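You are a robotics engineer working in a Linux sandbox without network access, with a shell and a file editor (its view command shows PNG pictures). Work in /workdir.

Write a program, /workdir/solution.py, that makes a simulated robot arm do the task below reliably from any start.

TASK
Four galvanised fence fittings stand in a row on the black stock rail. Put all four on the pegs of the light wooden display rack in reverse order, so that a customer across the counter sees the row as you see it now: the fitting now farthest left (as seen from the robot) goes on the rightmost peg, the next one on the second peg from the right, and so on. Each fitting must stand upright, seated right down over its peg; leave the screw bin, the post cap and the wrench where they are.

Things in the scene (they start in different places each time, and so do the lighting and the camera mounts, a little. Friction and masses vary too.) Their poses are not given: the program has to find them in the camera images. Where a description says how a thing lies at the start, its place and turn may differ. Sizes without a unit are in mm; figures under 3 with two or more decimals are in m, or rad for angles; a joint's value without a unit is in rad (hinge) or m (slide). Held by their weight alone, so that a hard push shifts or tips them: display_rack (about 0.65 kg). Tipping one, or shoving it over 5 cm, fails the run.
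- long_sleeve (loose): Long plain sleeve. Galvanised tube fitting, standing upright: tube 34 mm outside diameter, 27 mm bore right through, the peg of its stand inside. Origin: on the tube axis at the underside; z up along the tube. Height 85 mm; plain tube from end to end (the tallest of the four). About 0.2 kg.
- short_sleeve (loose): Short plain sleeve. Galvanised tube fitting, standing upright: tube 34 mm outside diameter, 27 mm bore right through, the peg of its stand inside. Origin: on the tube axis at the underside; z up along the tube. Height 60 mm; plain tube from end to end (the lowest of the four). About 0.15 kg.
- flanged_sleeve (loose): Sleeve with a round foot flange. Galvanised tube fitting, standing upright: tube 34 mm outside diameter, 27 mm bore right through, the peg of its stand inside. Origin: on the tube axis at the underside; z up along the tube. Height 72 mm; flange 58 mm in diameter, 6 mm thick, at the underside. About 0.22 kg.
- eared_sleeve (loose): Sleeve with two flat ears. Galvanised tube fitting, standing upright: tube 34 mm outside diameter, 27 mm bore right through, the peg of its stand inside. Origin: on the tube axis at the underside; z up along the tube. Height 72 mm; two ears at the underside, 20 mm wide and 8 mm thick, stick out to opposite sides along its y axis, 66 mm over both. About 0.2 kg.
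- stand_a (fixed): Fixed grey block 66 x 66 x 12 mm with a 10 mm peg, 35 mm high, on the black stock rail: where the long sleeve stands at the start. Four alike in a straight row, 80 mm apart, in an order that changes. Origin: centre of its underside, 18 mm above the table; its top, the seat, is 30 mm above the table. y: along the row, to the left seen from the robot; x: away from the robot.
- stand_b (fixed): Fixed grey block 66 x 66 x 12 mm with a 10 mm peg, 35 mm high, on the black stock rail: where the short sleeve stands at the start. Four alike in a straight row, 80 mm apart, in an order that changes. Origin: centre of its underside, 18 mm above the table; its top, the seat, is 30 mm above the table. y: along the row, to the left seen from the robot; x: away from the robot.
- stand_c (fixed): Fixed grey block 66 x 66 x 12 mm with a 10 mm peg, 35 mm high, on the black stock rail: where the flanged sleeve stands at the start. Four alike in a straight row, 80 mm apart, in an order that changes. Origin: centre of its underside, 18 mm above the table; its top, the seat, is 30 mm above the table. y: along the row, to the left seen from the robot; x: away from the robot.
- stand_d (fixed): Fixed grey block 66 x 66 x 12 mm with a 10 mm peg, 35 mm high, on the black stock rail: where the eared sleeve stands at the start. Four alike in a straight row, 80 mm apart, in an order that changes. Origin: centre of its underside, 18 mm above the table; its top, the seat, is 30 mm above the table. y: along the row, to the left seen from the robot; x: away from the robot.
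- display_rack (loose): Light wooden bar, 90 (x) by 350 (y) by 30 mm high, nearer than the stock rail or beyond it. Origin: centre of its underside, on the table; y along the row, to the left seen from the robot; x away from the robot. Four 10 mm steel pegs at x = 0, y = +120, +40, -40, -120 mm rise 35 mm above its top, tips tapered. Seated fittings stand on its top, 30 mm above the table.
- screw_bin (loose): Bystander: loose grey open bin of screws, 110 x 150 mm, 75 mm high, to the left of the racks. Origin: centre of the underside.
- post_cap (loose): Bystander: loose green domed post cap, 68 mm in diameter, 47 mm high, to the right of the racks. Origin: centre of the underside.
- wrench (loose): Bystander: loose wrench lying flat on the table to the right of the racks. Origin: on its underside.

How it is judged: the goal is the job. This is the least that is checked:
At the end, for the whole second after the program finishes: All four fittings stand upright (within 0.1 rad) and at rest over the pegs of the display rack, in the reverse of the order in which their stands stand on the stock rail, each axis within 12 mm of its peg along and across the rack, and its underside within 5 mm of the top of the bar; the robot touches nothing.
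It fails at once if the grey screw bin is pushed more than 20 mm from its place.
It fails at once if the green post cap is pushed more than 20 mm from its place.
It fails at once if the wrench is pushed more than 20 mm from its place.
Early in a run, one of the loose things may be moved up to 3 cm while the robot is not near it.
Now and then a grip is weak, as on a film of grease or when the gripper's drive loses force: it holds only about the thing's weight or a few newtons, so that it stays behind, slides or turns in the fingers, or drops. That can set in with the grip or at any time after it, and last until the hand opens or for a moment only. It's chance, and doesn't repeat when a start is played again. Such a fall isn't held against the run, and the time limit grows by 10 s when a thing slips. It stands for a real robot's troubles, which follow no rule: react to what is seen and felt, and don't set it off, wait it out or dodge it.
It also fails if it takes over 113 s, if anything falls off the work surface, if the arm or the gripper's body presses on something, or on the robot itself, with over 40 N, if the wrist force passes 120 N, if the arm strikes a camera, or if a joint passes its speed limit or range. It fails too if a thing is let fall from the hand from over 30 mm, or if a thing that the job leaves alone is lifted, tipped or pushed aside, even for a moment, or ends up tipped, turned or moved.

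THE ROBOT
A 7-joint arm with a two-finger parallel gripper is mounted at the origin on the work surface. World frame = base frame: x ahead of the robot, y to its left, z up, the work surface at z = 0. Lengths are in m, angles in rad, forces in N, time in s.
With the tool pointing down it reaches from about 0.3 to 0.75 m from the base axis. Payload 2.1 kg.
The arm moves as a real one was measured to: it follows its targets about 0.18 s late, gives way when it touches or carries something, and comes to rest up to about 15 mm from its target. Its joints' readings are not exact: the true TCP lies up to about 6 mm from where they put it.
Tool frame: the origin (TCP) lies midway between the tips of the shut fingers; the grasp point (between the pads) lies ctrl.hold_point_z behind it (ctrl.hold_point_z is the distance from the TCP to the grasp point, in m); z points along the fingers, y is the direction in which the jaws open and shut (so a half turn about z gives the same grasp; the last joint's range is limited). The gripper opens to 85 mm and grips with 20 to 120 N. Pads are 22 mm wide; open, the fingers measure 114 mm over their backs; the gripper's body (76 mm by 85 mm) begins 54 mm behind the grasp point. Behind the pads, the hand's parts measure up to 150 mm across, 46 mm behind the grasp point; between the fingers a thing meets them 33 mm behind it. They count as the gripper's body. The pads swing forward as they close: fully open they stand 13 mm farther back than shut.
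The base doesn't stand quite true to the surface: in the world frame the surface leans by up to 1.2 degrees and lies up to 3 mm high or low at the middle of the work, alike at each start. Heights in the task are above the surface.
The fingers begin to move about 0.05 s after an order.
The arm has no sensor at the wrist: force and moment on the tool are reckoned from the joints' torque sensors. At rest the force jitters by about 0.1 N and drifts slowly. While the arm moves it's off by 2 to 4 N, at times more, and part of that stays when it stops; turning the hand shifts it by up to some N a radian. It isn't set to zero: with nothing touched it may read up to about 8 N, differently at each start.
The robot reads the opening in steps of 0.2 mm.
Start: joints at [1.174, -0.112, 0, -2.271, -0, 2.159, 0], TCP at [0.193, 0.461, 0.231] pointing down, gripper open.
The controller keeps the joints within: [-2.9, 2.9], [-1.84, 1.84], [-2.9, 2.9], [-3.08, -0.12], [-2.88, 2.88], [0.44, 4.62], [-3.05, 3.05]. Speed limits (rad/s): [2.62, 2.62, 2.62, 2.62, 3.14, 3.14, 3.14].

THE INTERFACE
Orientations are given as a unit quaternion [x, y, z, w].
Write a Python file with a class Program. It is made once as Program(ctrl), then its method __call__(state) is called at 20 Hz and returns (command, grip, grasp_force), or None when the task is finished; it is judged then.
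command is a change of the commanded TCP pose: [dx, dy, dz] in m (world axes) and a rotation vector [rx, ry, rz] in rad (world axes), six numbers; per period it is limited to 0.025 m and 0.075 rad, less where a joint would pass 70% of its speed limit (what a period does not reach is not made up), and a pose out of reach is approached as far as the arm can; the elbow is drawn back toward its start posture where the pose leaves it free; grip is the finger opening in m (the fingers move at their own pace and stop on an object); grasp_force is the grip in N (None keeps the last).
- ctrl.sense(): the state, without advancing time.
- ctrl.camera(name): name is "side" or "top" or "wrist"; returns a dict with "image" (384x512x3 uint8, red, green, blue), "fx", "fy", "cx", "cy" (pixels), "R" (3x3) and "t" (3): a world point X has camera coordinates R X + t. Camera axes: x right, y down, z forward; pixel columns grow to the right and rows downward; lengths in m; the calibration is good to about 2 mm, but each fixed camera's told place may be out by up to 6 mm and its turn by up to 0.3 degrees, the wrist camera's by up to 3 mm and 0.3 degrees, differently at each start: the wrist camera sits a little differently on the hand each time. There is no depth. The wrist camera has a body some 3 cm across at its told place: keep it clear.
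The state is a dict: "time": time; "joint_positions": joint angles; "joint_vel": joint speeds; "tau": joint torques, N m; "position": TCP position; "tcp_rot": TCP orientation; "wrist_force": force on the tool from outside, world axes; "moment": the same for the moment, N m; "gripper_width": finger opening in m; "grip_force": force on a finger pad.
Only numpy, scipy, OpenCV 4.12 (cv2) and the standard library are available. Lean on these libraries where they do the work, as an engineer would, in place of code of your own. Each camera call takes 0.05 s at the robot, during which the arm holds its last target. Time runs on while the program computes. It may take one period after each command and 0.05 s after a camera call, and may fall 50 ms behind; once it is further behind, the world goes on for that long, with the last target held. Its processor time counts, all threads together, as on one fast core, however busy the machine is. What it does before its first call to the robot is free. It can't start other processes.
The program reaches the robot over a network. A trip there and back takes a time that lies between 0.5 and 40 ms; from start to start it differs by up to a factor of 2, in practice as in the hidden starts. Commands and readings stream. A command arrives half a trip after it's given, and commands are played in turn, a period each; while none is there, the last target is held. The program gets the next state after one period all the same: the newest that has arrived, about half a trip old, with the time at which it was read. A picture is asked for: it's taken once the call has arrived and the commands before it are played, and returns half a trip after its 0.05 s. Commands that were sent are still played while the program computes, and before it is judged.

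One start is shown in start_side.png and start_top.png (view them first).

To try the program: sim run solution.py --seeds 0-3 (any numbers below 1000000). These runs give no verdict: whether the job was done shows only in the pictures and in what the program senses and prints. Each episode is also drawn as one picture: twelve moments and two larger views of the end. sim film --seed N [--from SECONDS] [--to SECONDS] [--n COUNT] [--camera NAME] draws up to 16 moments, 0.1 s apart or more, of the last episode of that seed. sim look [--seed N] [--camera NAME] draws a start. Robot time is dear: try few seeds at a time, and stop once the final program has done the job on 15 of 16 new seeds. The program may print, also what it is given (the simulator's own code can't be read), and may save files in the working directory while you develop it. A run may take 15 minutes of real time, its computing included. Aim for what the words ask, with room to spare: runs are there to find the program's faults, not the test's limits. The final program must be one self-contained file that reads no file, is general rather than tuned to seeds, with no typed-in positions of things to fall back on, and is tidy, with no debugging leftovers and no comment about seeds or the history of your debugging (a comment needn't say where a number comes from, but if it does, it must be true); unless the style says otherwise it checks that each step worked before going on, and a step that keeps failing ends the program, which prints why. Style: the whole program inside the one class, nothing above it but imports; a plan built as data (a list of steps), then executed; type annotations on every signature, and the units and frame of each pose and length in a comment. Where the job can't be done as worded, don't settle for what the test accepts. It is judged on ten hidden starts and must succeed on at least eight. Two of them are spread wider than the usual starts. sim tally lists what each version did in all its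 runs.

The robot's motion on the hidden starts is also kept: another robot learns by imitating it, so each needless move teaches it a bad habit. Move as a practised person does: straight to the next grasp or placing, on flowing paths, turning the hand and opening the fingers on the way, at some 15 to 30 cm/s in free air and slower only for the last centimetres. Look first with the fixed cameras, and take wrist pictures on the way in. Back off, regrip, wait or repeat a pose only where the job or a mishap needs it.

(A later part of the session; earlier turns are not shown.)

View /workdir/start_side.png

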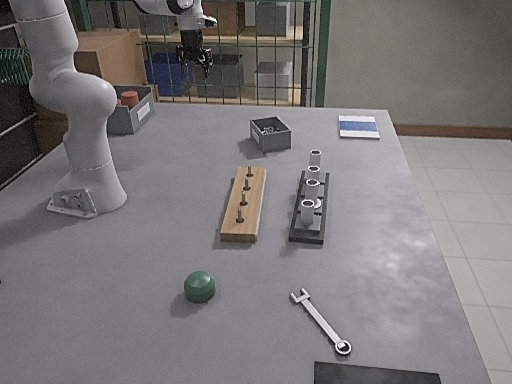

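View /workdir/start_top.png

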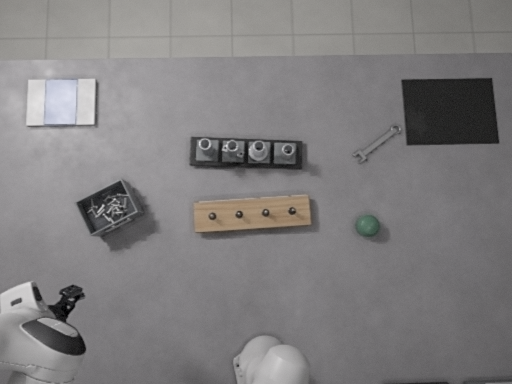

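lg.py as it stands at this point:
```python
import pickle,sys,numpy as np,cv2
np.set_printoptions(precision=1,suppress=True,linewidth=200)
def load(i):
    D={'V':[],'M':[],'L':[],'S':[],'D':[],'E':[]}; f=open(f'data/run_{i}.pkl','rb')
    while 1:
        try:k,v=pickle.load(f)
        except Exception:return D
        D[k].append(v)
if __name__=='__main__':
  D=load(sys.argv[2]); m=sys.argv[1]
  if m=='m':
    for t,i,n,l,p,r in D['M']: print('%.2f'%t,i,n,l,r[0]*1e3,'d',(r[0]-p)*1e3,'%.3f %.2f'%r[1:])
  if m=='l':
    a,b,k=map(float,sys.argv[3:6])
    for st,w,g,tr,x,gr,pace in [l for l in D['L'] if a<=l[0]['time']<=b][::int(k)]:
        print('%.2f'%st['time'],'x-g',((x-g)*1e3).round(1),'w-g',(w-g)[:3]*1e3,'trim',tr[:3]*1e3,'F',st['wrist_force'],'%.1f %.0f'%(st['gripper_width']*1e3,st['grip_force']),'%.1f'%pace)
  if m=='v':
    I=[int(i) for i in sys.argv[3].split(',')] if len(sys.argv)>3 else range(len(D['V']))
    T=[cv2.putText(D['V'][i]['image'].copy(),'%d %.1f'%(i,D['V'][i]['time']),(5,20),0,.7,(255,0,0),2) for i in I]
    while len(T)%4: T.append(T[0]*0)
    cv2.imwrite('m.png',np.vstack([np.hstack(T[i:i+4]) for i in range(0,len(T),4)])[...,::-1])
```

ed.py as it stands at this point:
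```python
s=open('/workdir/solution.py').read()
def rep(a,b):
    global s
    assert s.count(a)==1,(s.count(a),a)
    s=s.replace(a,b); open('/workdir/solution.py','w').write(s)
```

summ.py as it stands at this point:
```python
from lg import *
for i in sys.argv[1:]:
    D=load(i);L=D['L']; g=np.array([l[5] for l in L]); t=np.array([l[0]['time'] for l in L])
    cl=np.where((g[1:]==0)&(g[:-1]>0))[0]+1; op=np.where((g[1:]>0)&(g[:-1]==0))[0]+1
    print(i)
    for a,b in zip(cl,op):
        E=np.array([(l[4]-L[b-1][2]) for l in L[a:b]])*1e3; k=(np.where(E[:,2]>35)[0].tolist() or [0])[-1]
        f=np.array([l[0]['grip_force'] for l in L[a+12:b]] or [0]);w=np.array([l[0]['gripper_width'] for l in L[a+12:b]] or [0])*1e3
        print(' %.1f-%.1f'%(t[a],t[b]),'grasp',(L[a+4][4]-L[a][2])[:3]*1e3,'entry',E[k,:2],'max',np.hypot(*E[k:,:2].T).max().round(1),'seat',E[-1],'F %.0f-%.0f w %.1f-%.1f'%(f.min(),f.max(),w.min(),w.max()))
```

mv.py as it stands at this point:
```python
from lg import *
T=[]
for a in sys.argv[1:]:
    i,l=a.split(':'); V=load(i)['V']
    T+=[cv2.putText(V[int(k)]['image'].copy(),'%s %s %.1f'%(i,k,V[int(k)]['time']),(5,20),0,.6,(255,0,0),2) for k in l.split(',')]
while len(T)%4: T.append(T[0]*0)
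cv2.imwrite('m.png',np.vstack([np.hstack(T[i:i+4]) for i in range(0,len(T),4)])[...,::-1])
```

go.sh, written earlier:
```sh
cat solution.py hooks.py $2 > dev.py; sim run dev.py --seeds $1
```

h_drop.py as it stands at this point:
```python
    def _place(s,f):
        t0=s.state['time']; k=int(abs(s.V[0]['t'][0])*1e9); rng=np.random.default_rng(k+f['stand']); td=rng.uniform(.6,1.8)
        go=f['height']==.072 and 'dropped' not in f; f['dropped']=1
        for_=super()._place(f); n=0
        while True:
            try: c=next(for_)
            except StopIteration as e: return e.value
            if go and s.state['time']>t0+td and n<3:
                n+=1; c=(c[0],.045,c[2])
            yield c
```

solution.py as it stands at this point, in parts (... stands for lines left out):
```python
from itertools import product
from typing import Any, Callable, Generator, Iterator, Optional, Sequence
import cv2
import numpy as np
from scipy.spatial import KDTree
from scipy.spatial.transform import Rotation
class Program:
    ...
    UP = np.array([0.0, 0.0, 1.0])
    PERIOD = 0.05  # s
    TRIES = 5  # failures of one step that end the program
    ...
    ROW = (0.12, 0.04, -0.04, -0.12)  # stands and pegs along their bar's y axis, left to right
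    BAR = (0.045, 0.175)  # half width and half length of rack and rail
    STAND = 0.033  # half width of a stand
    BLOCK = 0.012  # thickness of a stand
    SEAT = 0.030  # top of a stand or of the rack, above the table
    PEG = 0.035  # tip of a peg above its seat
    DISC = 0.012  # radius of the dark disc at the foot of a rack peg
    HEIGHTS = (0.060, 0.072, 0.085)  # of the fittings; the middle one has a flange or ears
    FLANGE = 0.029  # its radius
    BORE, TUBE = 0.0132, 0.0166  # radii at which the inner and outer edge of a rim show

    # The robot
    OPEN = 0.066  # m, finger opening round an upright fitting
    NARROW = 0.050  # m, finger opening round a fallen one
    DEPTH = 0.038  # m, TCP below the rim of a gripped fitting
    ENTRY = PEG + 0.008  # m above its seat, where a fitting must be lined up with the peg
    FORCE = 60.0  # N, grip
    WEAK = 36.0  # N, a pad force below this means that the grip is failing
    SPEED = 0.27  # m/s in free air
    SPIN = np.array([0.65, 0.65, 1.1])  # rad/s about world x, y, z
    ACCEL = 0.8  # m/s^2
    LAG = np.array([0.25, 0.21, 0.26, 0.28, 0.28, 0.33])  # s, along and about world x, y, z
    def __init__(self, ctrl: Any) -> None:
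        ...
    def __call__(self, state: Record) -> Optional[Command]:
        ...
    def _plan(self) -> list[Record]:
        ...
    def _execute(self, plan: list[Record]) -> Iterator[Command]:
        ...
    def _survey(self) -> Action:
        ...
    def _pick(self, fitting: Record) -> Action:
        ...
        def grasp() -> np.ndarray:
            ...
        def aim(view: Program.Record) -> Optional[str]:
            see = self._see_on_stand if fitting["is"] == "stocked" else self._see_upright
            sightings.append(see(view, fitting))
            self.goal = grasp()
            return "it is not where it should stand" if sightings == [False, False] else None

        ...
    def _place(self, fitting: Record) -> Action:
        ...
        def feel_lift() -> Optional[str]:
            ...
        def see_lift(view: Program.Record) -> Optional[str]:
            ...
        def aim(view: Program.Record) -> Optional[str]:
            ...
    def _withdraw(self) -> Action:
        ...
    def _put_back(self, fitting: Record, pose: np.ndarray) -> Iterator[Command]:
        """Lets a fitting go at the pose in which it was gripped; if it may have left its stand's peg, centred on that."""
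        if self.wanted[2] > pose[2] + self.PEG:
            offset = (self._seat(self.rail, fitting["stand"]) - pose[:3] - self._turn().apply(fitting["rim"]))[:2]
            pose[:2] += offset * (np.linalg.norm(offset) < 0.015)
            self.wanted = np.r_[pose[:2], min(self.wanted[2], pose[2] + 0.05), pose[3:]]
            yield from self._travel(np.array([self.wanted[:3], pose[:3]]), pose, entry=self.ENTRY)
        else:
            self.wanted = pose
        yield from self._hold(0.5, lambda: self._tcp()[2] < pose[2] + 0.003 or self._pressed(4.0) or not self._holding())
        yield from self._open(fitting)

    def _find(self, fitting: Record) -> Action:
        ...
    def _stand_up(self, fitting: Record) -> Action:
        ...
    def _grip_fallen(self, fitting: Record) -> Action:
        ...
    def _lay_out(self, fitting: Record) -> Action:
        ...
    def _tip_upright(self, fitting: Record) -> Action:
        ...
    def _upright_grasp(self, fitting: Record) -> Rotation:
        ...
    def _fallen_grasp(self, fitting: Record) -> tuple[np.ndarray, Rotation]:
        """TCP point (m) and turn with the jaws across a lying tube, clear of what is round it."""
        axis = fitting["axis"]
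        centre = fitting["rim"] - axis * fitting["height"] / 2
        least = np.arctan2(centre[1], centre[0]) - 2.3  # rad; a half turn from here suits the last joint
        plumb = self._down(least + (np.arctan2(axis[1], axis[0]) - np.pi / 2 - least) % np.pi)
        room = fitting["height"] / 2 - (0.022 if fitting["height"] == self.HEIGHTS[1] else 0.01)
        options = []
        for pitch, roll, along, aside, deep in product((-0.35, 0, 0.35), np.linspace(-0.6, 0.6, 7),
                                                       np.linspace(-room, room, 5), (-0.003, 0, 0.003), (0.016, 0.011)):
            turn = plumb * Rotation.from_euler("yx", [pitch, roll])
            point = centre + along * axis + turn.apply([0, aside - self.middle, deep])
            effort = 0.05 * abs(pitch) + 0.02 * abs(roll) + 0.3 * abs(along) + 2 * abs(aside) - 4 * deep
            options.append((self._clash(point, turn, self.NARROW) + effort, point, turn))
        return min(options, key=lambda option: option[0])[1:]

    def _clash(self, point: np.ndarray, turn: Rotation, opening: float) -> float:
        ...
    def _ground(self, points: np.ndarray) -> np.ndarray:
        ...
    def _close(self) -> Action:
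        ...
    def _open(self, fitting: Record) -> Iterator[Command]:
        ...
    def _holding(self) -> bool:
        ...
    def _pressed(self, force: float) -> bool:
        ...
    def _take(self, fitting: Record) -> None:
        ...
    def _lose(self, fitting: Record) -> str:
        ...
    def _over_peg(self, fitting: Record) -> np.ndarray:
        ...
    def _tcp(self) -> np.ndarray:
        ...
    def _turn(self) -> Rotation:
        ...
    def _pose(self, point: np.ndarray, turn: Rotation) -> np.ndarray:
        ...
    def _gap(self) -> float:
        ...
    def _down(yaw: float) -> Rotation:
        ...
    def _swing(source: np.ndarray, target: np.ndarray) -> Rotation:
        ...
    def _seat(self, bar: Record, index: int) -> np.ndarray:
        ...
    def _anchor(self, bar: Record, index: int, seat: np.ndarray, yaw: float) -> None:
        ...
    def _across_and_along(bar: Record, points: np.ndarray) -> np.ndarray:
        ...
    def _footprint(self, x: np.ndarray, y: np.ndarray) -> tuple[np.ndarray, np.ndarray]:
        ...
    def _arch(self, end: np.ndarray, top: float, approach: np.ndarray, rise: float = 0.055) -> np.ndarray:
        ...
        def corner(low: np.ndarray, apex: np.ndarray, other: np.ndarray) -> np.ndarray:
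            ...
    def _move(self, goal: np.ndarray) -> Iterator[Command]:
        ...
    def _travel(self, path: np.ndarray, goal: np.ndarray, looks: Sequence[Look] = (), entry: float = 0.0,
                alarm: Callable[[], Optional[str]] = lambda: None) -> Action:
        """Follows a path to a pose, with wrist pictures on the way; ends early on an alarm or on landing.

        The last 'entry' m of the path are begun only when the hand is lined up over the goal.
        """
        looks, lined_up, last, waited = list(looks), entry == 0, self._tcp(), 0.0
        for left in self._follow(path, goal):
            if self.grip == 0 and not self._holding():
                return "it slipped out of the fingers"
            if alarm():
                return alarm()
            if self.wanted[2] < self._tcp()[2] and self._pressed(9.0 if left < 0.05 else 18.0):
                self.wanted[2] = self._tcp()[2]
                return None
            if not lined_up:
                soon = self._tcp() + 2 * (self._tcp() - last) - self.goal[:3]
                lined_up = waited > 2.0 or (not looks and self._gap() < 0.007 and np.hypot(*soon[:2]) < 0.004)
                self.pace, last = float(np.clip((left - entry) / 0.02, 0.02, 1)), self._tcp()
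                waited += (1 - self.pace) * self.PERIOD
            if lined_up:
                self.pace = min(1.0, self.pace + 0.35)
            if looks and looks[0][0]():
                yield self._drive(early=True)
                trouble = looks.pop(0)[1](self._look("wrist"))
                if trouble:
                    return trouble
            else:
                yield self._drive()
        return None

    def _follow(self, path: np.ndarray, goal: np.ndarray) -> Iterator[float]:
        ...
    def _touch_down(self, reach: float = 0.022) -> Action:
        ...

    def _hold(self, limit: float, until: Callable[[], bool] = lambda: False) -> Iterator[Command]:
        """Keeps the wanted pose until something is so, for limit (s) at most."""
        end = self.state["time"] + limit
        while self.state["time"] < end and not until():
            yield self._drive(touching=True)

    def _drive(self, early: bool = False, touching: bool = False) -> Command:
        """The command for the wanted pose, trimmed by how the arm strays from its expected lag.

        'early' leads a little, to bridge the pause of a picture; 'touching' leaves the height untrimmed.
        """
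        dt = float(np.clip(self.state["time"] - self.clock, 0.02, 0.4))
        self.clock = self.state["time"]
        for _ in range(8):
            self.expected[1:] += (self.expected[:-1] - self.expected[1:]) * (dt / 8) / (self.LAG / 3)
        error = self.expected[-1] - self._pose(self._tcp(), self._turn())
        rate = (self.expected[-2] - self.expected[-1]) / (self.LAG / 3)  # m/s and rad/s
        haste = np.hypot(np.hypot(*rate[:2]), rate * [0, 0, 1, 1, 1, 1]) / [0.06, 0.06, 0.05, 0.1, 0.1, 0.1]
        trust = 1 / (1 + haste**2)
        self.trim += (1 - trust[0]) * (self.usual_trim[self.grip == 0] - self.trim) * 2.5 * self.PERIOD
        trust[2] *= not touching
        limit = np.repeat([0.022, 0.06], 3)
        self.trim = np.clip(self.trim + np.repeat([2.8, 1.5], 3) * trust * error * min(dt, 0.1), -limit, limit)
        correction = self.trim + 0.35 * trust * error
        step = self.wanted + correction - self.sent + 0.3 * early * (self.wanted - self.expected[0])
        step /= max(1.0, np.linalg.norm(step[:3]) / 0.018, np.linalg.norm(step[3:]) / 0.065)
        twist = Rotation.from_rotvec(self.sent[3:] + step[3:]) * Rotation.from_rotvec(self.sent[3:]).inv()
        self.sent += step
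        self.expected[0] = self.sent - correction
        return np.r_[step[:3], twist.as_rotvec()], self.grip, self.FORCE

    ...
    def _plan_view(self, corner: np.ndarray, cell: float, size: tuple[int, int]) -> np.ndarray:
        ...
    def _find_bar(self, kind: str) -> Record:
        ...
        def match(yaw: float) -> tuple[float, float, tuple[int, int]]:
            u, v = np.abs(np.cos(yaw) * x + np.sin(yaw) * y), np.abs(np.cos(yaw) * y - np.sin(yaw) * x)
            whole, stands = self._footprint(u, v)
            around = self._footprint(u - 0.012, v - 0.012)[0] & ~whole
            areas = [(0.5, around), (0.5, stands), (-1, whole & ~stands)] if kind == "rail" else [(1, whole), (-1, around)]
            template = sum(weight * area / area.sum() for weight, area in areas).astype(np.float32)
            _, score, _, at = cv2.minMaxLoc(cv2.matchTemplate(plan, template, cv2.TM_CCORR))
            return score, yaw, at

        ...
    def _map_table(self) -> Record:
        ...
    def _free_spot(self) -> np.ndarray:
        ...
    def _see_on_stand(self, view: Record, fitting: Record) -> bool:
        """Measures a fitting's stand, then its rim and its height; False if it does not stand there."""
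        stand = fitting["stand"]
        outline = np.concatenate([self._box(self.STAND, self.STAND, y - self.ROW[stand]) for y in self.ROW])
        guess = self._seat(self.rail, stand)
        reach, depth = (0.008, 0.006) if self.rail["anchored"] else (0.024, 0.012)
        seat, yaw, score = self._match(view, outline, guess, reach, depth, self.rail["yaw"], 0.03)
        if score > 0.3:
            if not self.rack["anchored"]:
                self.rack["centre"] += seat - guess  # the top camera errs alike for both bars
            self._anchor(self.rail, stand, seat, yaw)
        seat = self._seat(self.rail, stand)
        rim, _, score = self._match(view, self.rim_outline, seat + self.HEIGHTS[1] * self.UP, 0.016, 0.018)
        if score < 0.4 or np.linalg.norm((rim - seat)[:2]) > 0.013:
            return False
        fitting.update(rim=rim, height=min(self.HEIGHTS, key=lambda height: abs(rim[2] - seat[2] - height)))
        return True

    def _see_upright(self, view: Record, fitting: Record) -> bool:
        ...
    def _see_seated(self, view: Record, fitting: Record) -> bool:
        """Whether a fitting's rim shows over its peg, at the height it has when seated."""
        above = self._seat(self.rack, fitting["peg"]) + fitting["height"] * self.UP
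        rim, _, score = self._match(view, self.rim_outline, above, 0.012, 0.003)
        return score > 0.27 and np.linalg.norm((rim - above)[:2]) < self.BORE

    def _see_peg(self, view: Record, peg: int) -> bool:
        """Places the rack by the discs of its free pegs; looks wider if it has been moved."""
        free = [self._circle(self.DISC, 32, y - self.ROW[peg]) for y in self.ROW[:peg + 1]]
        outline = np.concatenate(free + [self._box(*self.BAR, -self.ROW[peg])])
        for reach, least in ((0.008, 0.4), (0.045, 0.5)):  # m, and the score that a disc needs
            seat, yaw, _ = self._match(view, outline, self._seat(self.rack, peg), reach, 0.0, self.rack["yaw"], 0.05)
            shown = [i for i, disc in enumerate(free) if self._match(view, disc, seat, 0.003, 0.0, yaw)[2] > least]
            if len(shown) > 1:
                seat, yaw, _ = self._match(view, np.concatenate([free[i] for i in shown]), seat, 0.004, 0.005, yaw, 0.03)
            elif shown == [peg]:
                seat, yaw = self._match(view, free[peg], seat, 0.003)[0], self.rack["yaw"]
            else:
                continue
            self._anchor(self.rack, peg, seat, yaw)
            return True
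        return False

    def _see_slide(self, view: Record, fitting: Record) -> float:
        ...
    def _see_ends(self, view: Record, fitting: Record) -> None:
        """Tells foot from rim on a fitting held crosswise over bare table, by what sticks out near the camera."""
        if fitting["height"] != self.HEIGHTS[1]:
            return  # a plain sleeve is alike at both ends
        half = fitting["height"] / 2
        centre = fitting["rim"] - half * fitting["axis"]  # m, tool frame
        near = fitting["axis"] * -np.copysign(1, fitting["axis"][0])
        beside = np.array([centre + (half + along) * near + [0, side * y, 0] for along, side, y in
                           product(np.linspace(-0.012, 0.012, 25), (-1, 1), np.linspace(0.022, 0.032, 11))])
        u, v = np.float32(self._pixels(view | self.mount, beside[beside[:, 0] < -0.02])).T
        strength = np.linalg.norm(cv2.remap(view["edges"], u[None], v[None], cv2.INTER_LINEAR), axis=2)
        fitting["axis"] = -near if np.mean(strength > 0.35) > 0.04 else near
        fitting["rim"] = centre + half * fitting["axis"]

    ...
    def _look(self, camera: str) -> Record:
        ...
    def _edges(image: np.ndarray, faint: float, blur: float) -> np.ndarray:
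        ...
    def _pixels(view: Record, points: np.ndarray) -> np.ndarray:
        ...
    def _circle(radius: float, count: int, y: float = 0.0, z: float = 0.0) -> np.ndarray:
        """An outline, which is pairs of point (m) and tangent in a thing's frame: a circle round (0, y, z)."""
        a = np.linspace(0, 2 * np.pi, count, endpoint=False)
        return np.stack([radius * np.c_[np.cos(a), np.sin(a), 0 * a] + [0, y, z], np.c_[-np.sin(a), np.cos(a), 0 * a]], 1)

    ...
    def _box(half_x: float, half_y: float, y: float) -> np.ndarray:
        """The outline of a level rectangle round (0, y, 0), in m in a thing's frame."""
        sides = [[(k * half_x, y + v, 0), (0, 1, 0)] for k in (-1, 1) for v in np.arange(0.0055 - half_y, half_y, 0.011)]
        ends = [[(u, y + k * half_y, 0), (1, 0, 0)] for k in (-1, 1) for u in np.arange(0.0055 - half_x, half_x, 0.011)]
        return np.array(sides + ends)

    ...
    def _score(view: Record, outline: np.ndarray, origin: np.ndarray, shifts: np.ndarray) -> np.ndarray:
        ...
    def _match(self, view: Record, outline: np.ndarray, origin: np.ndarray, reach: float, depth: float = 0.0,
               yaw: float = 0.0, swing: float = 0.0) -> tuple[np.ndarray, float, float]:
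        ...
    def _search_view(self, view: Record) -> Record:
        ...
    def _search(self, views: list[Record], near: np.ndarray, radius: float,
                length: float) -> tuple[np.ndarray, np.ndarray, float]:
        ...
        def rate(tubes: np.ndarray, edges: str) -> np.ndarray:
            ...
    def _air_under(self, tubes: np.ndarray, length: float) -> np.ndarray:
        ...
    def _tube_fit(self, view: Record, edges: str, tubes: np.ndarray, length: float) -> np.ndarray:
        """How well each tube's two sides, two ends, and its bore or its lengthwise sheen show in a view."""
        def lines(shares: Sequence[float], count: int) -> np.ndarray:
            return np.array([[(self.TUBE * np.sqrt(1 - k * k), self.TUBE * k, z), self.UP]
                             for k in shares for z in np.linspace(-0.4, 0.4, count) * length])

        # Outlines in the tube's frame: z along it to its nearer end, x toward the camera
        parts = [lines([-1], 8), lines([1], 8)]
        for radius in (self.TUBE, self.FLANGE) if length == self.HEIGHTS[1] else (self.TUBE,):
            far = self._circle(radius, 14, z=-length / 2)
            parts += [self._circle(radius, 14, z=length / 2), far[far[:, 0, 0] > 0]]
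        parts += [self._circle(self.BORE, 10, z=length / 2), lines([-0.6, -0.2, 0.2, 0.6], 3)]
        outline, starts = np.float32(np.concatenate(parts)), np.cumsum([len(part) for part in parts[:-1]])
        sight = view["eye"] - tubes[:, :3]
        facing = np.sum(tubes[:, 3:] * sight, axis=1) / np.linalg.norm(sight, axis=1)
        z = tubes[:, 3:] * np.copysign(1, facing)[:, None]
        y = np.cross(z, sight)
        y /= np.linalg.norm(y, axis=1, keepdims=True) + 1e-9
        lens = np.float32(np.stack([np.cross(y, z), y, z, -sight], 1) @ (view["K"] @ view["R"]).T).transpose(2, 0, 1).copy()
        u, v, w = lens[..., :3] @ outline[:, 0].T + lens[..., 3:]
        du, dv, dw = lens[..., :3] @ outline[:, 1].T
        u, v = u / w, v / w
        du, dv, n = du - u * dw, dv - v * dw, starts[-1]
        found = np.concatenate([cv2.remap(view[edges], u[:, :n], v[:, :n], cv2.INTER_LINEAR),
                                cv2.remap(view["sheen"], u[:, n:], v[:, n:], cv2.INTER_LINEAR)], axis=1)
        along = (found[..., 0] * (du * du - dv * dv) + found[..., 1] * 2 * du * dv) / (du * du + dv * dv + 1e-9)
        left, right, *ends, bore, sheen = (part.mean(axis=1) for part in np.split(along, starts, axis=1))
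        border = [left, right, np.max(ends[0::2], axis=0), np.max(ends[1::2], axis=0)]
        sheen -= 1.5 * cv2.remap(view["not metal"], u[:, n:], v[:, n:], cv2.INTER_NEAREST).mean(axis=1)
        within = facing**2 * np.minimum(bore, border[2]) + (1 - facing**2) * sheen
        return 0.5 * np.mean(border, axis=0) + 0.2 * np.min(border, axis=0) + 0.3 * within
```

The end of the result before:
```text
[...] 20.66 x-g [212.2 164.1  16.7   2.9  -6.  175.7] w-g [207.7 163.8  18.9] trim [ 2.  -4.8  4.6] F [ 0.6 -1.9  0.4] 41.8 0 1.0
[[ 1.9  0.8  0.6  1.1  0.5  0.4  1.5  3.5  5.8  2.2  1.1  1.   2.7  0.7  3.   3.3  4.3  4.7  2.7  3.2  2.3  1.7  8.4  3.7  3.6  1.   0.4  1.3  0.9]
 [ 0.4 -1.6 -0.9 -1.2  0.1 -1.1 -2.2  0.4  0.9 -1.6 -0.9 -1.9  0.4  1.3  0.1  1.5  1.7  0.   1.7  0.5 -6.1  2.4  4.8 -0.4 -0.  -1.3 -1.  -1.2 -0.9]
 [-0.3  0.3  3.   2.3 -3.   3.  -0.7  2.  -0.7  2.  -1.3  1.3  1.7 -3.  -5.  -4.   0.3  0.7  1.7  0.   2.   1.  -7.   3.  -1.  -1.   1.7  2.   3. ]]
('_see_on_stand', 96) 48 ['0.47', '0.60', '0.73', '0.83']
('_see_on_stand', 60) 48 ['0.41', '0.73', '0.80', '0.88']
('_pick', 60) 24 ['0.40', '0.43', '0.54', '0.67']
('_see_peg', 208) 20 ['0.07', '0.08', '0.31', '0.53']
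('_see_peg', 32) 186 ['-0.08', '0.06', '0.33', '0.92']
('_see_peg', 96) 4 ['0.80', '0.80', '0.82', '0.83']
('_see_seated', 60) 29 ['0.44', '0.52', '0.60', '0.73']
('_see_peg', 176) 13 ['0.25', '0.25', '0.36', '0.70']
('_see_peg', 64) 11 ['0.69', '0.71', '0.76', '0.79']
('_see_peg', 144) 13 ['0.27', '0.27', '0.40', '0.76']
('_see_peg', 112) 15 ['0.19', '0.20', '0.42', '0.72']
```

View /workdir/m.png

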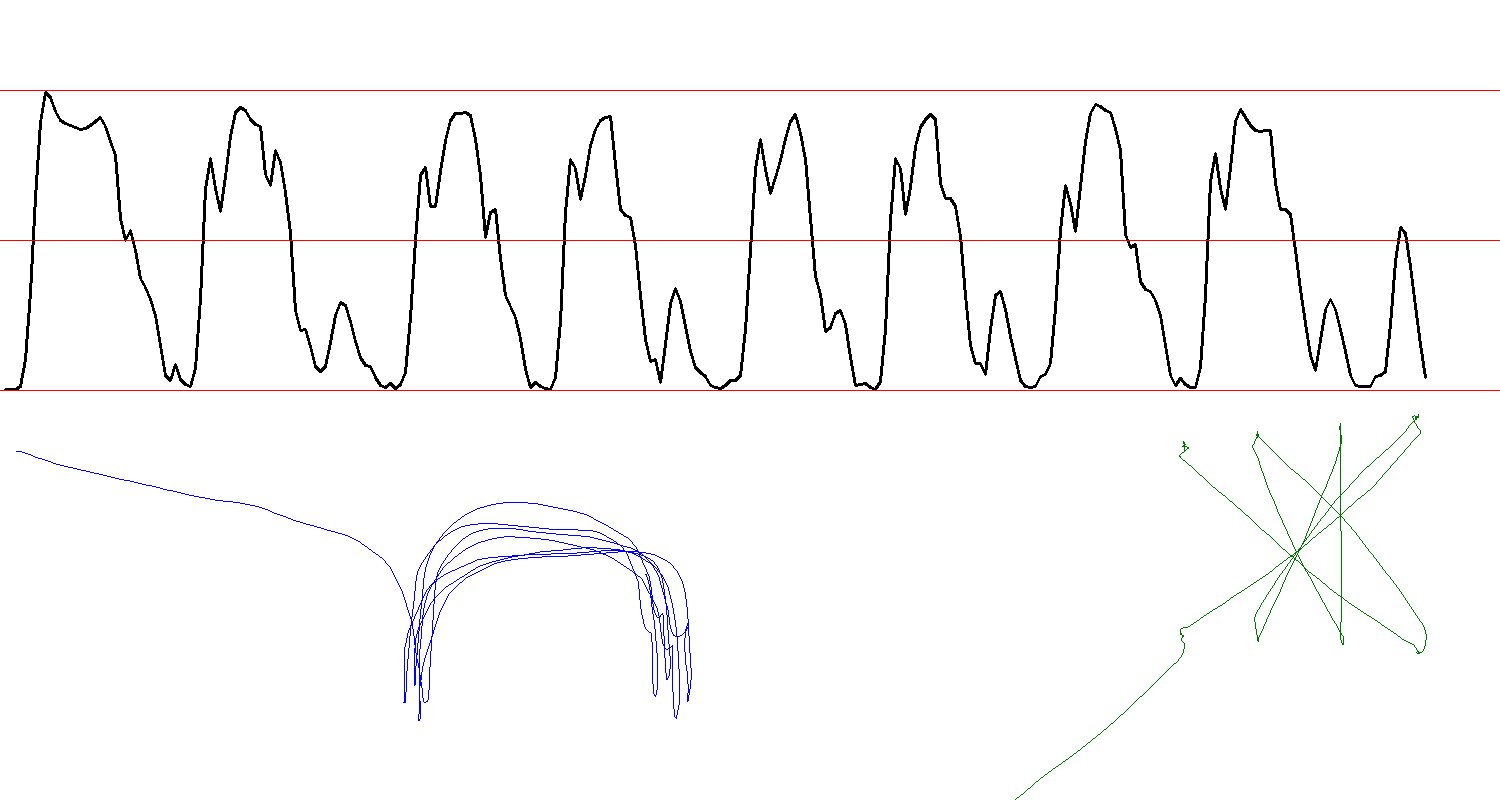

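```bash
cd /workdir; python3 - <<'E'
from lg import *
for i in '260615 948016 825623 458612 390620 194769 914691 234154 581722 206793 975698 315161 713392 184566 338678'.split():
    print(i,[('%.1f'%t,k,n[5:],(r[0]-p)*1e3,round(r[2],2)) for t,k,n,l,p,r in load(i)['M'] if l==60 and n!='_pick' and .12<r[2]<.5])
from ed import rep
rep("self._gap() < 0.007 and np.hypot(*soon[:2]) < 0.004)","self._gap() < 0.009 and np.hypot(*soon[:2]) < 0.0065)")
rep("(left - entry) / 0.02,","(left - entry) / 0.035,")
rep("ENTRY = PEG + 0.008","ENTRY = PEG + 0.005")
rep("(0.022 if fitting","(0.028 if fitting")
rep("beside[beside[:, 0] < -0.02])).T","beside)).T")
rep("""        fitting["axis"] = -near if np.mean(strength > 0.35) > 0.04 else near
""","""        sticks_out = np.mean((strength > 0.35) & (beside[:, 0] < -0.02)) > 0.035  # clear of the fingers
        fitting["axis"] = -near if sticks_out else near
""")
E
sh go.sh 28-31 > out.txt; grep -v drawn out.txt; python3 summ.py $(grep -o 'run_[0-9]*' out.txt | cut -c5-); awk 'length>120{print FILENAME":"FNR": "length}' solution.py; wc -l solution.py
```

```text
260615 []
948016 []
825623 []
458612 []
390620 [('1.7', 1, 'on_stand', array([  0.3,  -2.7, -12. ]), 0.5), ('8.1', 8, 'on_stand', array([ -9. ,  10.9, -12. ]), 0.41), ('20.5', 22, 'on_stand', array([ -8.1,   4.8, -18.7]), 0.47), ('23.6', 26, 'seated', array([ 8.4,  4.8, -7. ]), 0.44)]
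194769 [('14.0', 14, 'seated', array([ 0.4, -1. ,  1.7]), 0.48)]
914691 []
234154 [('20.9', 26, 'seated', array([ 3.9, -0.2,  8.9]), 0.17)]
581722 [('5.5', 6, 'seated', array([-2.1, -7.8, -9.3]), 0.14), ('38.1', 39, 'seated', array([ 2.6, 13.6, -9.3]), 0.16), ('81.3', 55, 'seated', array([ 4.6,  4.6, -9.3]), 0.44)]
206793 [('11.5', 12, 'on_stand', array([ 18.5, -19.9,   2. ]), 0.17)]
975698 []
315161 [('16.7', 13, 'on_stand', array([-21.3, -22.1,  22. ]), 0.23), ('58.9', 41, 'seated', array([ 1.1, -3.8,  3.3]), 0.48)]
713392 []
184566 [('5.1', 5, 'on_stand', array([  0.5,  14. , -10.7]), 0.14), ('19.0', 12, 'on_stand', array([-26.9,  -6.6,  24. ]), 0.26), ('33.3', 19, 'on_stand', array([-27.7,  -6.8,  26. ]), 0.26)]
338678 []
seed 28: ran (30.69 s)
  peaks (forces smoothed over 0.04 s; joint_speed as a share of its limit): {'wrist_N': 7.38, 'joint_speed': 0.39}
  printed:
    log /workdir/data/run_605793.pkl
    9.9 s, seat fitting 2: the grip is weak
    11.2 s, seat fitting 2: the grip is weak
    12.6 s, seat fitting 2: the grip is weak
    All four fittings are seated.
seed 29: ran (27.82 s)
  peaks (forces smoothed over 0.04 s; joint_speed as a share of its limit): {'wrist_N': 8.76, 'joint_speed': 0.38}
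  printed:
    log /workdir/data/run_959058.pkl
    All four fittings are seated.
seed 30: ran (29.06 s)
  peaks (forces smoothed over 0.04 s; joint_speed as a share of its limit): {'wrist_N': 7.23, 'joint_speed': 0.44}
  printed:
    log /workdir/data/run_539596.pkl
    All four fittings are seated.
seed 31: ran (29.27 s)
  peaks (forces smoothed over 0.04 s; joint_speed as a share of its limit): {'wrist_N': 6.84, 'joint_speed': 0.39}
  printed:
    log /workdir/data/run_760913.pkl
    22.4 s, seat fitting 4: the grip is weak
    All four fittings are seated.
4 run
605793
 2.8-6.5 grasp [ 0.1 -0.1  0.3] entry [2.5 3.6] max 4.4 seat [ 1.7  0.7  2.4  4.1  1.3 -6. ] F 60-60 w 33.3-33.3
 9.1-9.7 grasp [ 0.3 -1.4  1. ] entry [-151.8  120.8] max 194.0 seat [-150.9  121.4   -0.3   -1.2    0.5 -365.5] F 0-0 w 0.0-0.0
 10.5-11.1 grasp [-1.1  2.6  1.5] entry [-150.9  119.5] max 195.1 seat [-151.3  121.8   -0.2   -0.6   -1.9 -357.6] F 0-0 w 0.0-0.0
 11.8-12.4 grasp [ 0.8  0.6 -0.3] entry [-152.1  123.2] max 195.7 seat [-152.   122.1   -0.1   -0.     0.6 -360.2] F 0-0 w 0.0-0.0
 13.2-16.6 grasp [ 0.1  1.5 -0.8] entry [-0.2  0.1] max 1.7 seat [ 1.4  0.8 -0.2 -6.   3.1 -3.6] F 61-61 w 31.9-31.9
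 19.0-22.3 grasp [-2.5 -0.6 -2. ] entry [0.2 1.5] max 2.9 seat [ 2.4  1.7 -1.   8.2 -3.7 -4.4] F 60-60 w 33.4-33.4
 24.7-28.1 grasp [-0.9 -0.4 -0.5] entry [-0.3 -1.5] max 2.4 seat [ 2.4  0.2  0.7  1.3  0.6 -2.5] F 60-60 w 33.4-33.4
959058
 3.2-7.1 grasp [ 0.6 -1.4 -0.7] entry [-0.1  1.7] max 4.5 seat [ 4.4  1.   2.2  9.2 -7.7 -5.2] F 60-60 w 32.7-32.7
 9.8-13.1 grasp [-1.1 -2.   0.5] entry [ 1.7 -0.9] max 4.1 seat [ 2.2 -0.7 -0.5 -2.4  2.1  0.5] F 60-60 w 33.0-33.0
 15.6-18.9 grasp [-1.6  0.1 -0.2] entry [ 0.1 -0.4] max 1.0 seat [ 0.6  0.3  1.7  7.1 -1.1  2.8] F 60-60 w 33.3-33.3
 21.6-25.2 grasp [-1.1 -0.1  0.5] entry [ 0.7 -3.9] max 3.9 seat [ 3.2 -0.9  1.1 -2.6  1.1 -0.5] F 60-60 w 32.1-32.1
539596
 3.1-7.0 grasp [ 1.  -1.4 -1. ] entry [0.4 0.7] max 3.4 seat [ 3.2  1.1 -0.1  9.1 -5.1 -2.1] F 59-60 w 32.7-32.7
 9.6-13.3 grasp [ 0.4 -0.1  0.3] entry [-0.3 -2.4] max 3.0 seat [ 3.   0.   0.6 -4.2 -2.8  5.3] F 60-60 w 33.4-33.4
 15.9-19.6 grasp [-1.6 -0.  -0.4] entry [ 2.1 -0.3] max 4.2 seat [ 4.  -0.1  1.   5.  -1.4 -1.9] F 59-60 w 32.7-32.7
 22.5-26.4 grasp [-1.5 -0.  -0.7] entry [ 1.2 -1.7] max 2.5 seat [ 2.5 -0.2  5.2 -7.3  1.   2.5] F 60-60 w 33.4-33.4
760913
 3.4-7.2 grasp [-0.2 -0.   0.6] entry [0.8 1. ] max 1.8 seat [ 1.7 -0.4 -1.8 -3.3 -0.7  0.3] F 60-61 w 31.9-31.9
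 9.8-13.2 grasp [2.1 0.7 1.4] entry [-0.1 -1. ] max 1.1 seat [ 0.8  0.8 -2.3 -0.8 -0.1  1. ] F 60-60 w 32.7-32.7
 15.7-18.9 grasp [ 0.1 -0.   1.1] entry [ 0.7 -0.8] max 2.3 seat [ 0.6  1.8  1.2  7.9 -1.3  2. ] F 60-60 w 33.3-33.3
 21.6-22.2 grasp [ 2.8 -1.4  1.8] entry [ 189.5 -251.5] max 315.7 seat [ 190.7 -251.4    0.5    1.6   -0.2  121.2] F 0-0 w 0.0-0.0
 23.0-26.7 grasp [-0.3  1.4  0.6] entry [ 0.5 -0.9] max 1.5 seat [ 1.5  0.3 -0.5  6.1 -3.   1.2] F 61-61 w 31.9-31.9
solution.py:218: 122
solution.py:226: 121
solution.py:619: 123
solution.py:692: 121
solution.py:753: 122
solution.py:758: 121
solution.py:878: 124
890 solution.py
```

```bash
cd /workdir; python3 mv.py 390620:1,8,9,22,23,26,27 605793:10; python3 lg.py m 390620 | grep -E "stand|seated"; python3 - <<'E'
from lg import *
for i,a,b in(('605793',9.2,14.2),('760913',21.8,23.9)):
    print(i,' '.join('%.1f/%.0f/%.0f'%(l[0]['gripper_width']*1e3,l[0]['grip_force'],l[0]['wrist_force'][2]) for l in load(i)['L'] if a<l[0]['time']<b))
E
```

View /workdir/m.png

```text
1.73 1 _see_on_stand 96 [439.3 182.1  31.3] d [13.9 -1.5  1.3] 0.095 0.75
1.73 1 _see_on_stand 60 [439.6 179.4  91.3] d [  0.3  -2.7 -12. ] 0.000 0.50
2.01 2 _see_on_stand 96 [437.3 182.2  28.7] d [-2.   0.1 -2.7] 0.095 0.79
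2.01 2 _see_on_stand 60 [436.2 182.9  90. ] d [ -1.1   0.7 -10.7] 0.000 0.88
6.54 7 _see_seated 60 [658.1 -14.9  90.9] d [2.7 1.7 1.7] 0.000 0.71
8.07 8 _see_on_stand 96 [440.4 100.9  32. ] d [-4.5 -1.7  3.3] 0.095 0.63
8.07 8 _see_on_stand 60 [431.4 111.8  92. ] d [ -9.   10.9 -12. ] 0.000 0.41
8.30 9 _see_on_stand 96 [441.6 101.   30.7] d [ 1.2  0.1 -1.3] 0.099 0.70
8.30 9 _see_on_stand 60 [441.9 100.5 113.3] d [ 0.3 -0.5 10.7] 0.000 0.83
12.64 14 _see_seated 60 [670.2  63.4 115.4] d [3.2 0.5 0. ] 0.000 0.69
14.12 15 _see_on_stand 96 [446.5  18.9  28.7] d [-3.  -2.5 -2. ] 0.119 0.54
14.12 15 _see_on_stand 60 [439.1  24.9  82. ] d [ -7.4   6.  -18.7] 0.000 0.55
14.39 16 _see_on_stand 96 [447.8  21.2  28.7] d [1.3 2.3 0. ] 0.099 0.73
14.39 16 _see_on_stand 60 [447.5  21.3 102. ] d [-0.3  0.1  1.3] 0.000 0.81
17.30 20 _see_seated 60 [672.4  60.6 117.3] d [ 2.3 -6.1  2. ] 0.000 0.61
18.73 21 _see_seated 60 [682.  148.5 103.3] d [1.7 2.4 1. ] 0.000 0.70
20.46 22 _see_on_stand 96 [454.9 -62.1  30. ] d [-0.8 -3.7  1.3] 0.119 0.47
20.46 22 _see_on_stand 60 [446.8 -57.3  83.3] d [ -8.1   4.8 -18.7] 0.000 0.47
20.79 23 _see_on_stand 96 [453.7 -60.5  30.7] d [-1.2  1.6  0.7] 0.113 0.62
20.79 23 _see_on_stand 60 [453.8 -55.4 100.7] d [ 0.1  5.2 -2. ] 0.000 0.80
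23.62 26 _see_seated 60 [688.7 150.9  98.3] d [ 8.4  4.8 -7. ] 0.000 0.44
24.00 27 _see_seated 60 [684.  145.7 108.3] d [ 3.7 -0.4  3. ] 0.000 0.59
25.52 28 _see_seated 60 [694.2 225.4 104.3] d [ 3.6 -0.  -1. ] 0.000 0.71
605793 63.5/0/3 56.5/0/3 49.1/0/4 41.6/0/3 34.0/1/4 32.5/60/3 32.5/60/4 31.8/66/4 32.2/26/2 32.5/11/2 34.8/0/3 42.0/0/4 49.4/0/3 56.8/0/3 64.1/0/4 66.0/0/3 66.0/0/4 66.0/0/4 66.0/0/3 66.0/0/4 66.0/0/4 63.5/0/4 56.5/0/4 49.1/0/4 41.6/0/4 34.0/0/4 31.8/60/4 31.8/62/13 31.8/61/7 32.2/26/4 32.5/11/4 34.8/0/4 42.0/0/4 49.4/0/4 56.8/0/4 64.1/0/4 66.0/0/4 66.0/0/4 66.0/0/4 66.0/0/4 66.0/0/4 66.0/0/4 63.5/0/3 56.5/0/3 49.1/0/3 41.6/0/4 34.0/1/5 31.9/60/3 31.9/60/5 31.9/60/5 32.4/18/4 32.5/6/3 35.0/0/4 42.1/0/4 49.6/0/4 56.8/0/4 64.1/0/4 66.0/0/4 66.0/0/4 66.0/0/4 66.0/0/4 66.0/0/4 66.0/0/4 63.5/0/4 56.5/0/4 49.1/0/5 41.6/0/4 34.0/0/4 31.9/61/4 31.9/61/4 31.9/61/5 31.9/61/5 31.9/61/5 31.9/61/3 31.9/61/2 31.9/61/1 31.9/61/1 31.9/61/-0 31.9/61/-0
760913 47.9/0/0 40.3/1/1 33.1/45/12 32.8/60/-1 32.8/60/2 31.9/57/1 32.2/32/-1 32.4/13/-1 36.0/0/1 43.2/0/1 50.6/0/1 58.1/0/2 64.9/0/1 66.0/0/1 66.0/0/0 66.0/0/1 66.0/0/1 66.0/0/1 66.0/0/0 62.5/0/0 55.3/0/1 47.9/0/1 40.3/0/1 32.8/4/6 31.9/60/-1 31.9/61/0 31.9/61/1 31.9/61/-0 31.9/61/-3 31.9/61/-4 31.9/61/-4 31.9/61/-5 31.9/61/-3 31.9/61/-4
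```

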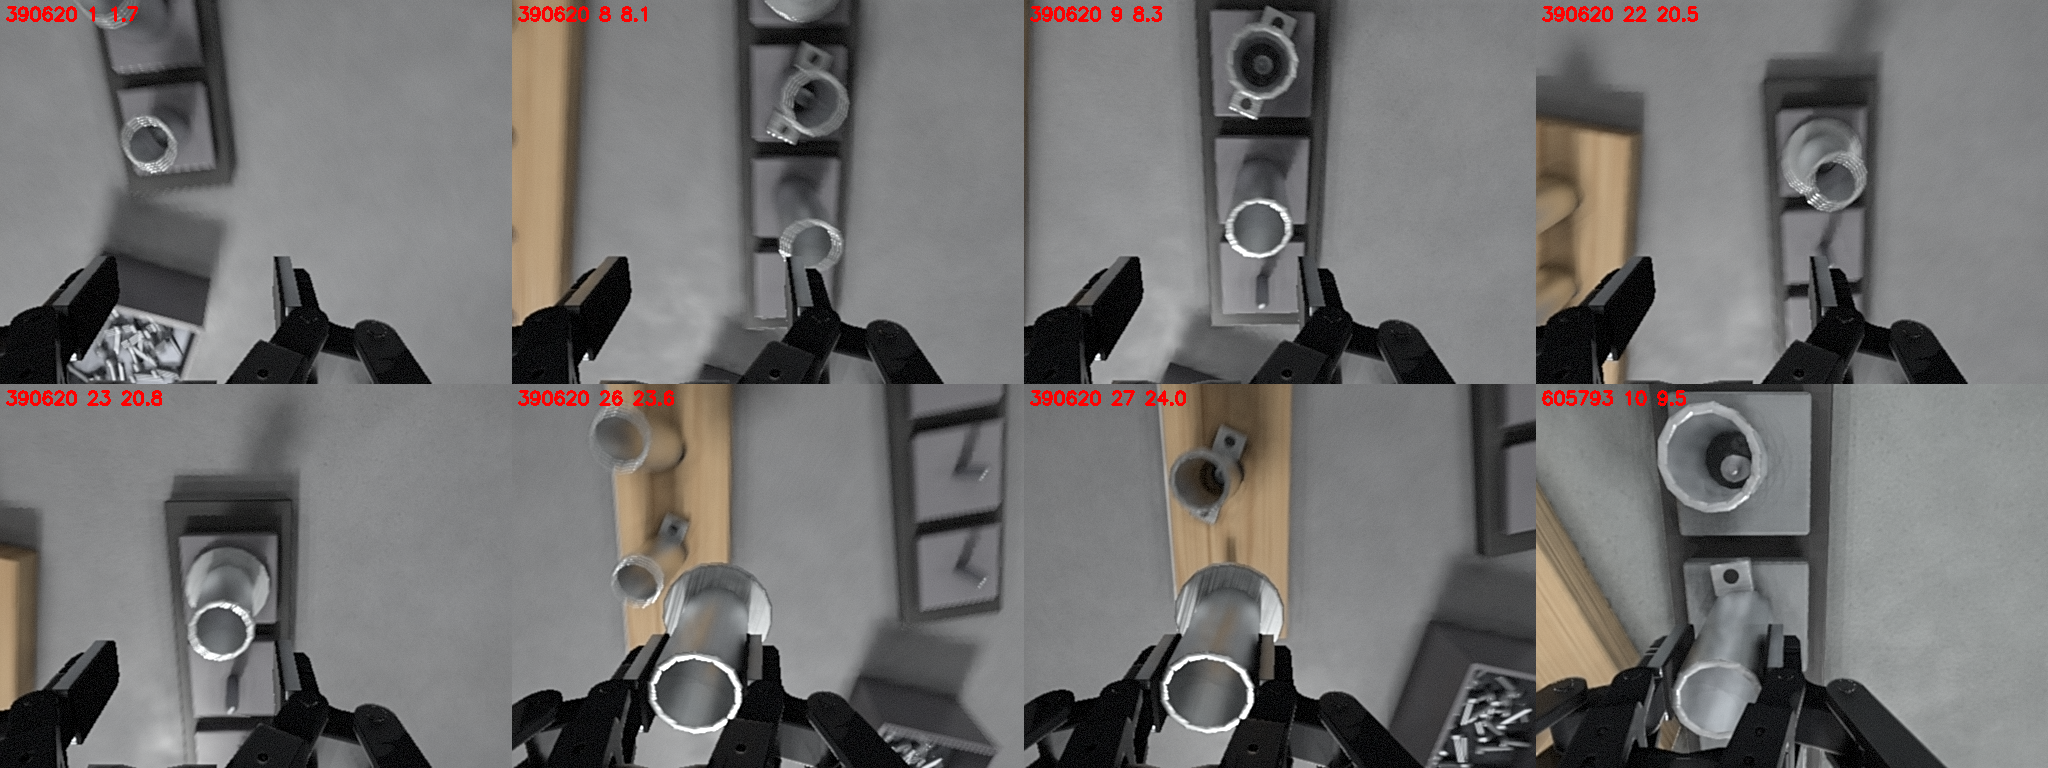

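```bash
cd /workdir; python3 - <<'E'
from ed import rep
rep('''        if score < 0.4 or np.linalg.norm((rim - seat)[:2]) > 0.013:
''','''        blur = np.hypot(*self._rate()[:2])  # m/s; a smeared rim also fits at a wrong height
        if score < 0.4 + 1.1 * blur or np.linalg.norm((rim - seat)[:2]) > 0.013:
''')
rep('''        rate = (self.expected[-2] - self.expected[-1]) / (self.LAG / 3)  # m/s and rad/s
''','''        rate = self._rate()
''')
rep('''    def _drive(''','''    def _rate(self) -> np.ndarray:
        """How fast the hand's pose is expected to change now, in m/s and rad/s."""
        return (self.expected[-2] - self.expected[-1]) / (self.LAG / 3)

    def _drive(''')
rep('''            sightings.append(see(view, fitting))
''','''            rail = self.rail["centre"].copy()
            sightings.append(see(view, fitting))
            if not any(sightings):
                fitting["rim"] += self.rail["centre"] - rail
''')
rep("TRIES = 5","TRIES = 7")
rep("return score > 0.27 and","return score > 0.3 and")
rep('"""Lets a fitting go at the pose in which it was gripped; if it may have left its stand\'s peg, centred on that."""','"""Lets a fitting go at the pose of its grip, centred on its stand\'s peg if it may have left that."""')
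rep('''        yield from self._hold(0.5, lambda: self._tcp()[2] < pose[2] + 0.003 or self._pressed(4.0) or not self._holding())''','''        down = pose[2] + 0.003  # m, world z
        yield from self._hold(0.5, lambda: self._tcp()[2] < down or self._pressed(4.0) or not self._holding())''')
rep('''            areas = [(0.5, around), (0.5, stands), (-1, whole & ~stands)] if kind == "rail" else [(1, whole), (-1, around)]
''','''            areas = {"rack": [(1, whole), (-1, around)],
                     "rail": [(0.5, around), (0.5, stands), (-1, whole & ~stands)]}[kind]
''')
rep('''                seat, yaw, _ = self._match(view, np.concatenate([free[i] for i in shown]), seat, 0.004, 0.005, yaw, 0.03)''','''                discs = np.concatenate([free[i] for i in shown])
                seat, yaw, _ = self._match(view, discs, seat, 0.004, 0.005, yaw, 0.03)''')
rep('''        return np.stack([radius * np.c_[np.cos(a), np.sin(a), 0 * a] + [0, y, z], np.c_[-np.sin(a), np.cos(a), 0 * a]], 1)''','''        points = radius * np.c_[np.cos(a), np.sin(a), 0 * a] + [0, y, z]
        return np.stack([points, np.c_[-np.sin(a), np.cos(a), 0 * a]], axis=1)''')
rep('''        sides = [[(k * half_x, y + v, 0), (0, 1, 0)] for k in (-1, 1) for v in np.arange(0.0055 - half_y, half_y, 0.011)]
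        ends = [[(u, y + k * half_y, 0), (1, 0, 0)] for k in (-1, 1) for u in np.arange(0.0055 - half_x, half_x, 0.011)]
''','''        xs, ys = (np.arange(0.0055 - half, half, 0.011) for half in (half_x, half_y))
        sides = [[(k * half_x, y + v, 0), (0, 1, 0)] for k in (-1, 1) for v in ys]
        ends = [[(u, y + k * half_y, 0), (1, 0, 0)] for k in (-1, 1) for u in xs]
''')
rep('''        lens = np.float32(np.stack([np.cross(y, z), y, z, -sight], 1) @ (view["K"] @ view["R"]).T).transpose(2, 0, 1).copy()''','''        frames = np.stack([np.cross(y, z), y, z, -sight], axis=1)
        lens = np.float32(frames @ (view["K"] @ view["R"]).T).transpose(2, 0, 1).copy()''')
rep("FLANGE = 0.029  # its radius","FLANGE = 0.029  # radius of the flange")
E
for s in 105 107 109 127; do sh go.sh $s; done > out.txt; grep -v -e drawn -e "1 run" out.txt; python3 summ.py $(grep -o 'run_[0-9]*' out.txt | cut -c5-); sh go.sh 26 h_misc.py; sed -i "s/go=f\['height'\]==.072 and/go=(f['stand']+k)%2==0 and/" h_drop.py; sh go.sh 32-33 h_drop.py
```

```text
seed 105: ran (28.87 s)
  peaks (forces smoothed over 0.04 s; joint_speed as a share of its limit): {'wrist_N': 6.82, 'joint_speed': 0.45}
  printed:
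    log /workdir/data/run_984751.pkl
    All four fittings are seated.
seed 107: ran (28.45 s)
  peaks (forces smoothed over 0.04 s; joint_speed as a share of its limit): {'wrist_N': 9.05, 'joint_speed': 0.44}
  printed:
    log /workdir/data/run_178165.pkl
    All four fittings are seated.
seed 109: ran (28.42 s)
  peaks (forces smoothed over 0.04 s; joint_speed as a share of its limit): {'wrist_N': 10.91, 'joint_speed': 0.42}
  printed:
    log /workdir/data/run_572446.pkl
    All four fittings are seated.
seed 127: ran (28.54 s)
  peaks (forces smoothed over 0.04 s; joint_speed as a share of its limit): {'wrist_N': 9.56, 'joint_speed': 0.38}
  printed:
    log /workdir/data/run_278013.pkl
    All four fittings are seated.
984751
 3.2-7.1 grasp [ 1.5 -0.3  0.5] entry [-0.2  0.8] max 2.5 seat [ 2.4  0.3  2.1  6.3 -0.3 -2.3] F 39-60 w 31.9-33.3
 10.0-13.6 grasp [-0.6 -0.8  1.3] entry [1.8 0.4] max 4.4 seat [ 2.6  0.  -2.2 -2.9  0.1  1.2] F 60-60 w 32.5-32.5
 16.1-19.7 grasp [-1.6  0.6  0.3] entry [-0.8  1.8] max 2.2 seat [ 2.   0.8 -1.3  8.3 -4.2  1. ] F 60-60 w 32.5-32.5
 22.3-26.2 grasp [-1.9 -0.3  0.5] entry [ 1.7 -2.4] max 3.7 seat [ 3.6 -0.8  1.2 -3.6 -2.6  0.2] F 60-60 w 31.9-31.9
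178165
 3.2-7.6 grasp [ 0.6 -2.1 -0.4] entry [2.5 6. ] max 6.5 seat [ 2.5 -1.2 -5.7  2.2 -4.8  5. ] F 60-61 w 31.9-31.9
 10.5-14.3 grasp [ 0.5 -0.3  0.9] entry [-0.3  0.1] max 2.6 seat [ 2.6 -0.6 -0.8 -2.8 -0.3 -0.1] F 25-60 w 32.1-33.3
 16.7-20.0 grasp [-1.2  0.3  0.7] entry [0.3 3.1] max 3.1 seat [ 0.9 -0.  -1.7  7.4 -3.8 -1.3] F 60-60 w 33.3-33.3
 22.5-25.9 grasp [-1.5  0.2  1.2] entry [ 1.1 -3.1] max 4.0 seat [ 3.8 -1.3  1.2 -0.3 -0.2  4.4] F 60-60 w 32.8-32.8
572446
 3.8-7.6 grasp [0.4 0.2 0.6] entry [1.8 3.1] max 3.6 seat [ 1.3 -0.6 -3.6 -3.4  1.2  0.4] F 60-60 w 33.3-33.3
 10.1-13.5 grasp [ 1.8 -0.4  1.3] entry [ 0.  -1.1] max 1.1 seat [ 0.9  0.5 -1.3 -1.3 -0.6  0.5] F 59-60 w 32.2-32.2
 16.1-19.3 grasp [ 3.3 -1.2  2.3] entry [1.  0.4] max 1.7 seat [ 0.5  1.6  8.2  7.  -2.   2.7] F 60-65 w 31.8-33.1
 22.2-25.8 grasp [ 0.9 -0.5  2. ] entry [ 0.6 -1.5] max 1.7 seat [ 0.5  0.6  5.1  3.7 -0.1 -1.8] F 60-60 w 33.1-33.1
278013
 2.7-6.4 grasp [ 0.4 -0.7 -0.4] entry [ 0.2 -0.4] max 2.4 seat [ 1.5  1.9  3.6  5.3  2.8 -5.4] F 59-60 w 31.9-31.9
 9.1-12.6 grasp [-0.3  0.2  0.1] entry [4.2 0.2] max 5.0 seat [ 2.3  0.1  1.1 -2.3 -0.9  0.3] F 60-60 w 32.1-32.1
 15.1-19.0 grasp [-2.1 -0.6 -1.2] entry [0.2 0.2] max 2.2 seat [ 2.1  0.6  0.7  4.1 -3.9  1.4] F 60-60 w 33.3-33.3
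 21.8-25.9 grasp [-1.4 -0.7 -1. ] entry [ 1.6 -2.8] max 4.9 seat [ 4.9 -0.1 -0.9 -8.  -4.5  1.2] F 60-61 w 31.9-31.9
seed 26: ran (117.85 s, 8.12 s of it while the program computed)
  peaks (forces smoothed over 0.04 s; joint_speed as a share of its limit): {'wrist_N': 10.64, 'joint_speed': 0.55}
  printed:
    log /workdir/data/run_390620.pkl
    3.5 s, seat fitting 1: the grip is weak
     inject carry slide 11.9917
     inject drop over peg 19.0917
     inject drop over peg 19.1417
     inject drop over peg 19.1917
    19.5 s, seat fitting 3: it slipped out of the fingers
     23.7 search 29 [660.9 150.3  70.4] [-62.  25.  75.] 0.51
     29.5 search 32 [660.2 152.   68.1] [-64.  26.  72.] 0.49
     grasp [660.5 152.6  52.1] [  -0.   -0. -100.] clash 0.000
     spot [ 190. -375.    0.]
     ends 32 0.072 [-68.9  -0.  -72.5] [68.9  0.  72.5]
    43.7 s, stand fitting 3 up: the fingers did not close on the tube
     49.6 search 37 [ 201.  -379.6   13.1] [67. 74. -2.] 0.59
     55.8 search 40 [ 202.  -376.3   17.1] [68. 72. 14.] 0.56
     grasp [ 201.5 -375.9    1.1] [   0.   -0. -100.] clash 0.000
     spot [ 190. -375.    0.]
     ends 40 0.072 [ 99.1   0.  -13.6] [ 99.1   0.  -13.6]
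    65.4 s, stand fitting 3 up: the fingers did not close on the tube
     71.0 search 45 [ 201.4 -384.6   12.8] [70. 71. -2.] 0.59
     grasp [ 195.3 -389.9   -3. ] [   0.   -0. -100.] clash 0.018
     spot [ 190. -390.    0.]
     ends 45 0.072 [-100.    -0.    -1.6] [100.    0.    1.6]
    79.1 s, stand fitting 3 up: the fingers did not close on the tube
     84.8 search 50 [ 202.8 -397.4   12.4] [77. 64. -2.] 0.55
     grasp [ 202.3 -396.9    1.4] [   0.   -0. -100.] clash 0.000
     spot [ 190. -395.    0.]
     ends 50 0.072 [-100.    -0.    -2.1] [-100.    -0.    -2.1]
    All four fittings are seated.
seed 26 drawn, picture: /workdir/pics/film_41_26.png
1 run
seed 32: ran (59.92 s, 2.78 s of it while the program computed)
  peaks (forces smoothed over 0.04 s; joint_speed as a share of its limit): {'wrist_N': 12.06, 'joint_speed': 0.51}
  printed:
    log /workdir/data/run_479930.pkl
    5.8 s, seat fitting 1: it slipped out of the fingers
     10.5 search 10 [507.  -76.2  45.5] [85. 52. -1.] 0.57
     16.3 search 13 [507.9 -74.2  46.5] [86. 51. -1.] 0.54
     grasp [516.2 -68.7  30.4] [   0.   -0. -100.] clash 0.000
     spot [ 200. -370.    0.]
     ends 13 0.06 [-100.    -0.    -0.8] [-100.    -0.    -0.8]
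    51.1 s, seat fitting 3: it slipped out of the fingers
    All four fittings are seated.
seed 33: ran (43.55 s, 3.27 s of it while the program computed)
  peaks (forces smoothed over 0.04 s; joint_speed as a share of its limit): {'wrist_N': 6.4, 'joint_speed': 0.39}
  printed:
    log /workdir/data/run_154736.pkl
    5.6 s, seat fitting 1: it slipped out of the fingers
     10.1 search 10 [571.  -44.8  33.7] [ -5.   0. 100.] 0.57
     16.7 search 13 [568.3 -44.1  34. ] [ -1.   1. 100.] 0.59
    34.3 s, seat fitting 3: it slipped out of the fingers
    All four fittings are seated.
seed 32 drawn, picture: /workdir/pics/film_43_32.png
seed 33 drawn, picture: /workdir/pics/film_43_33.png
2 run
```

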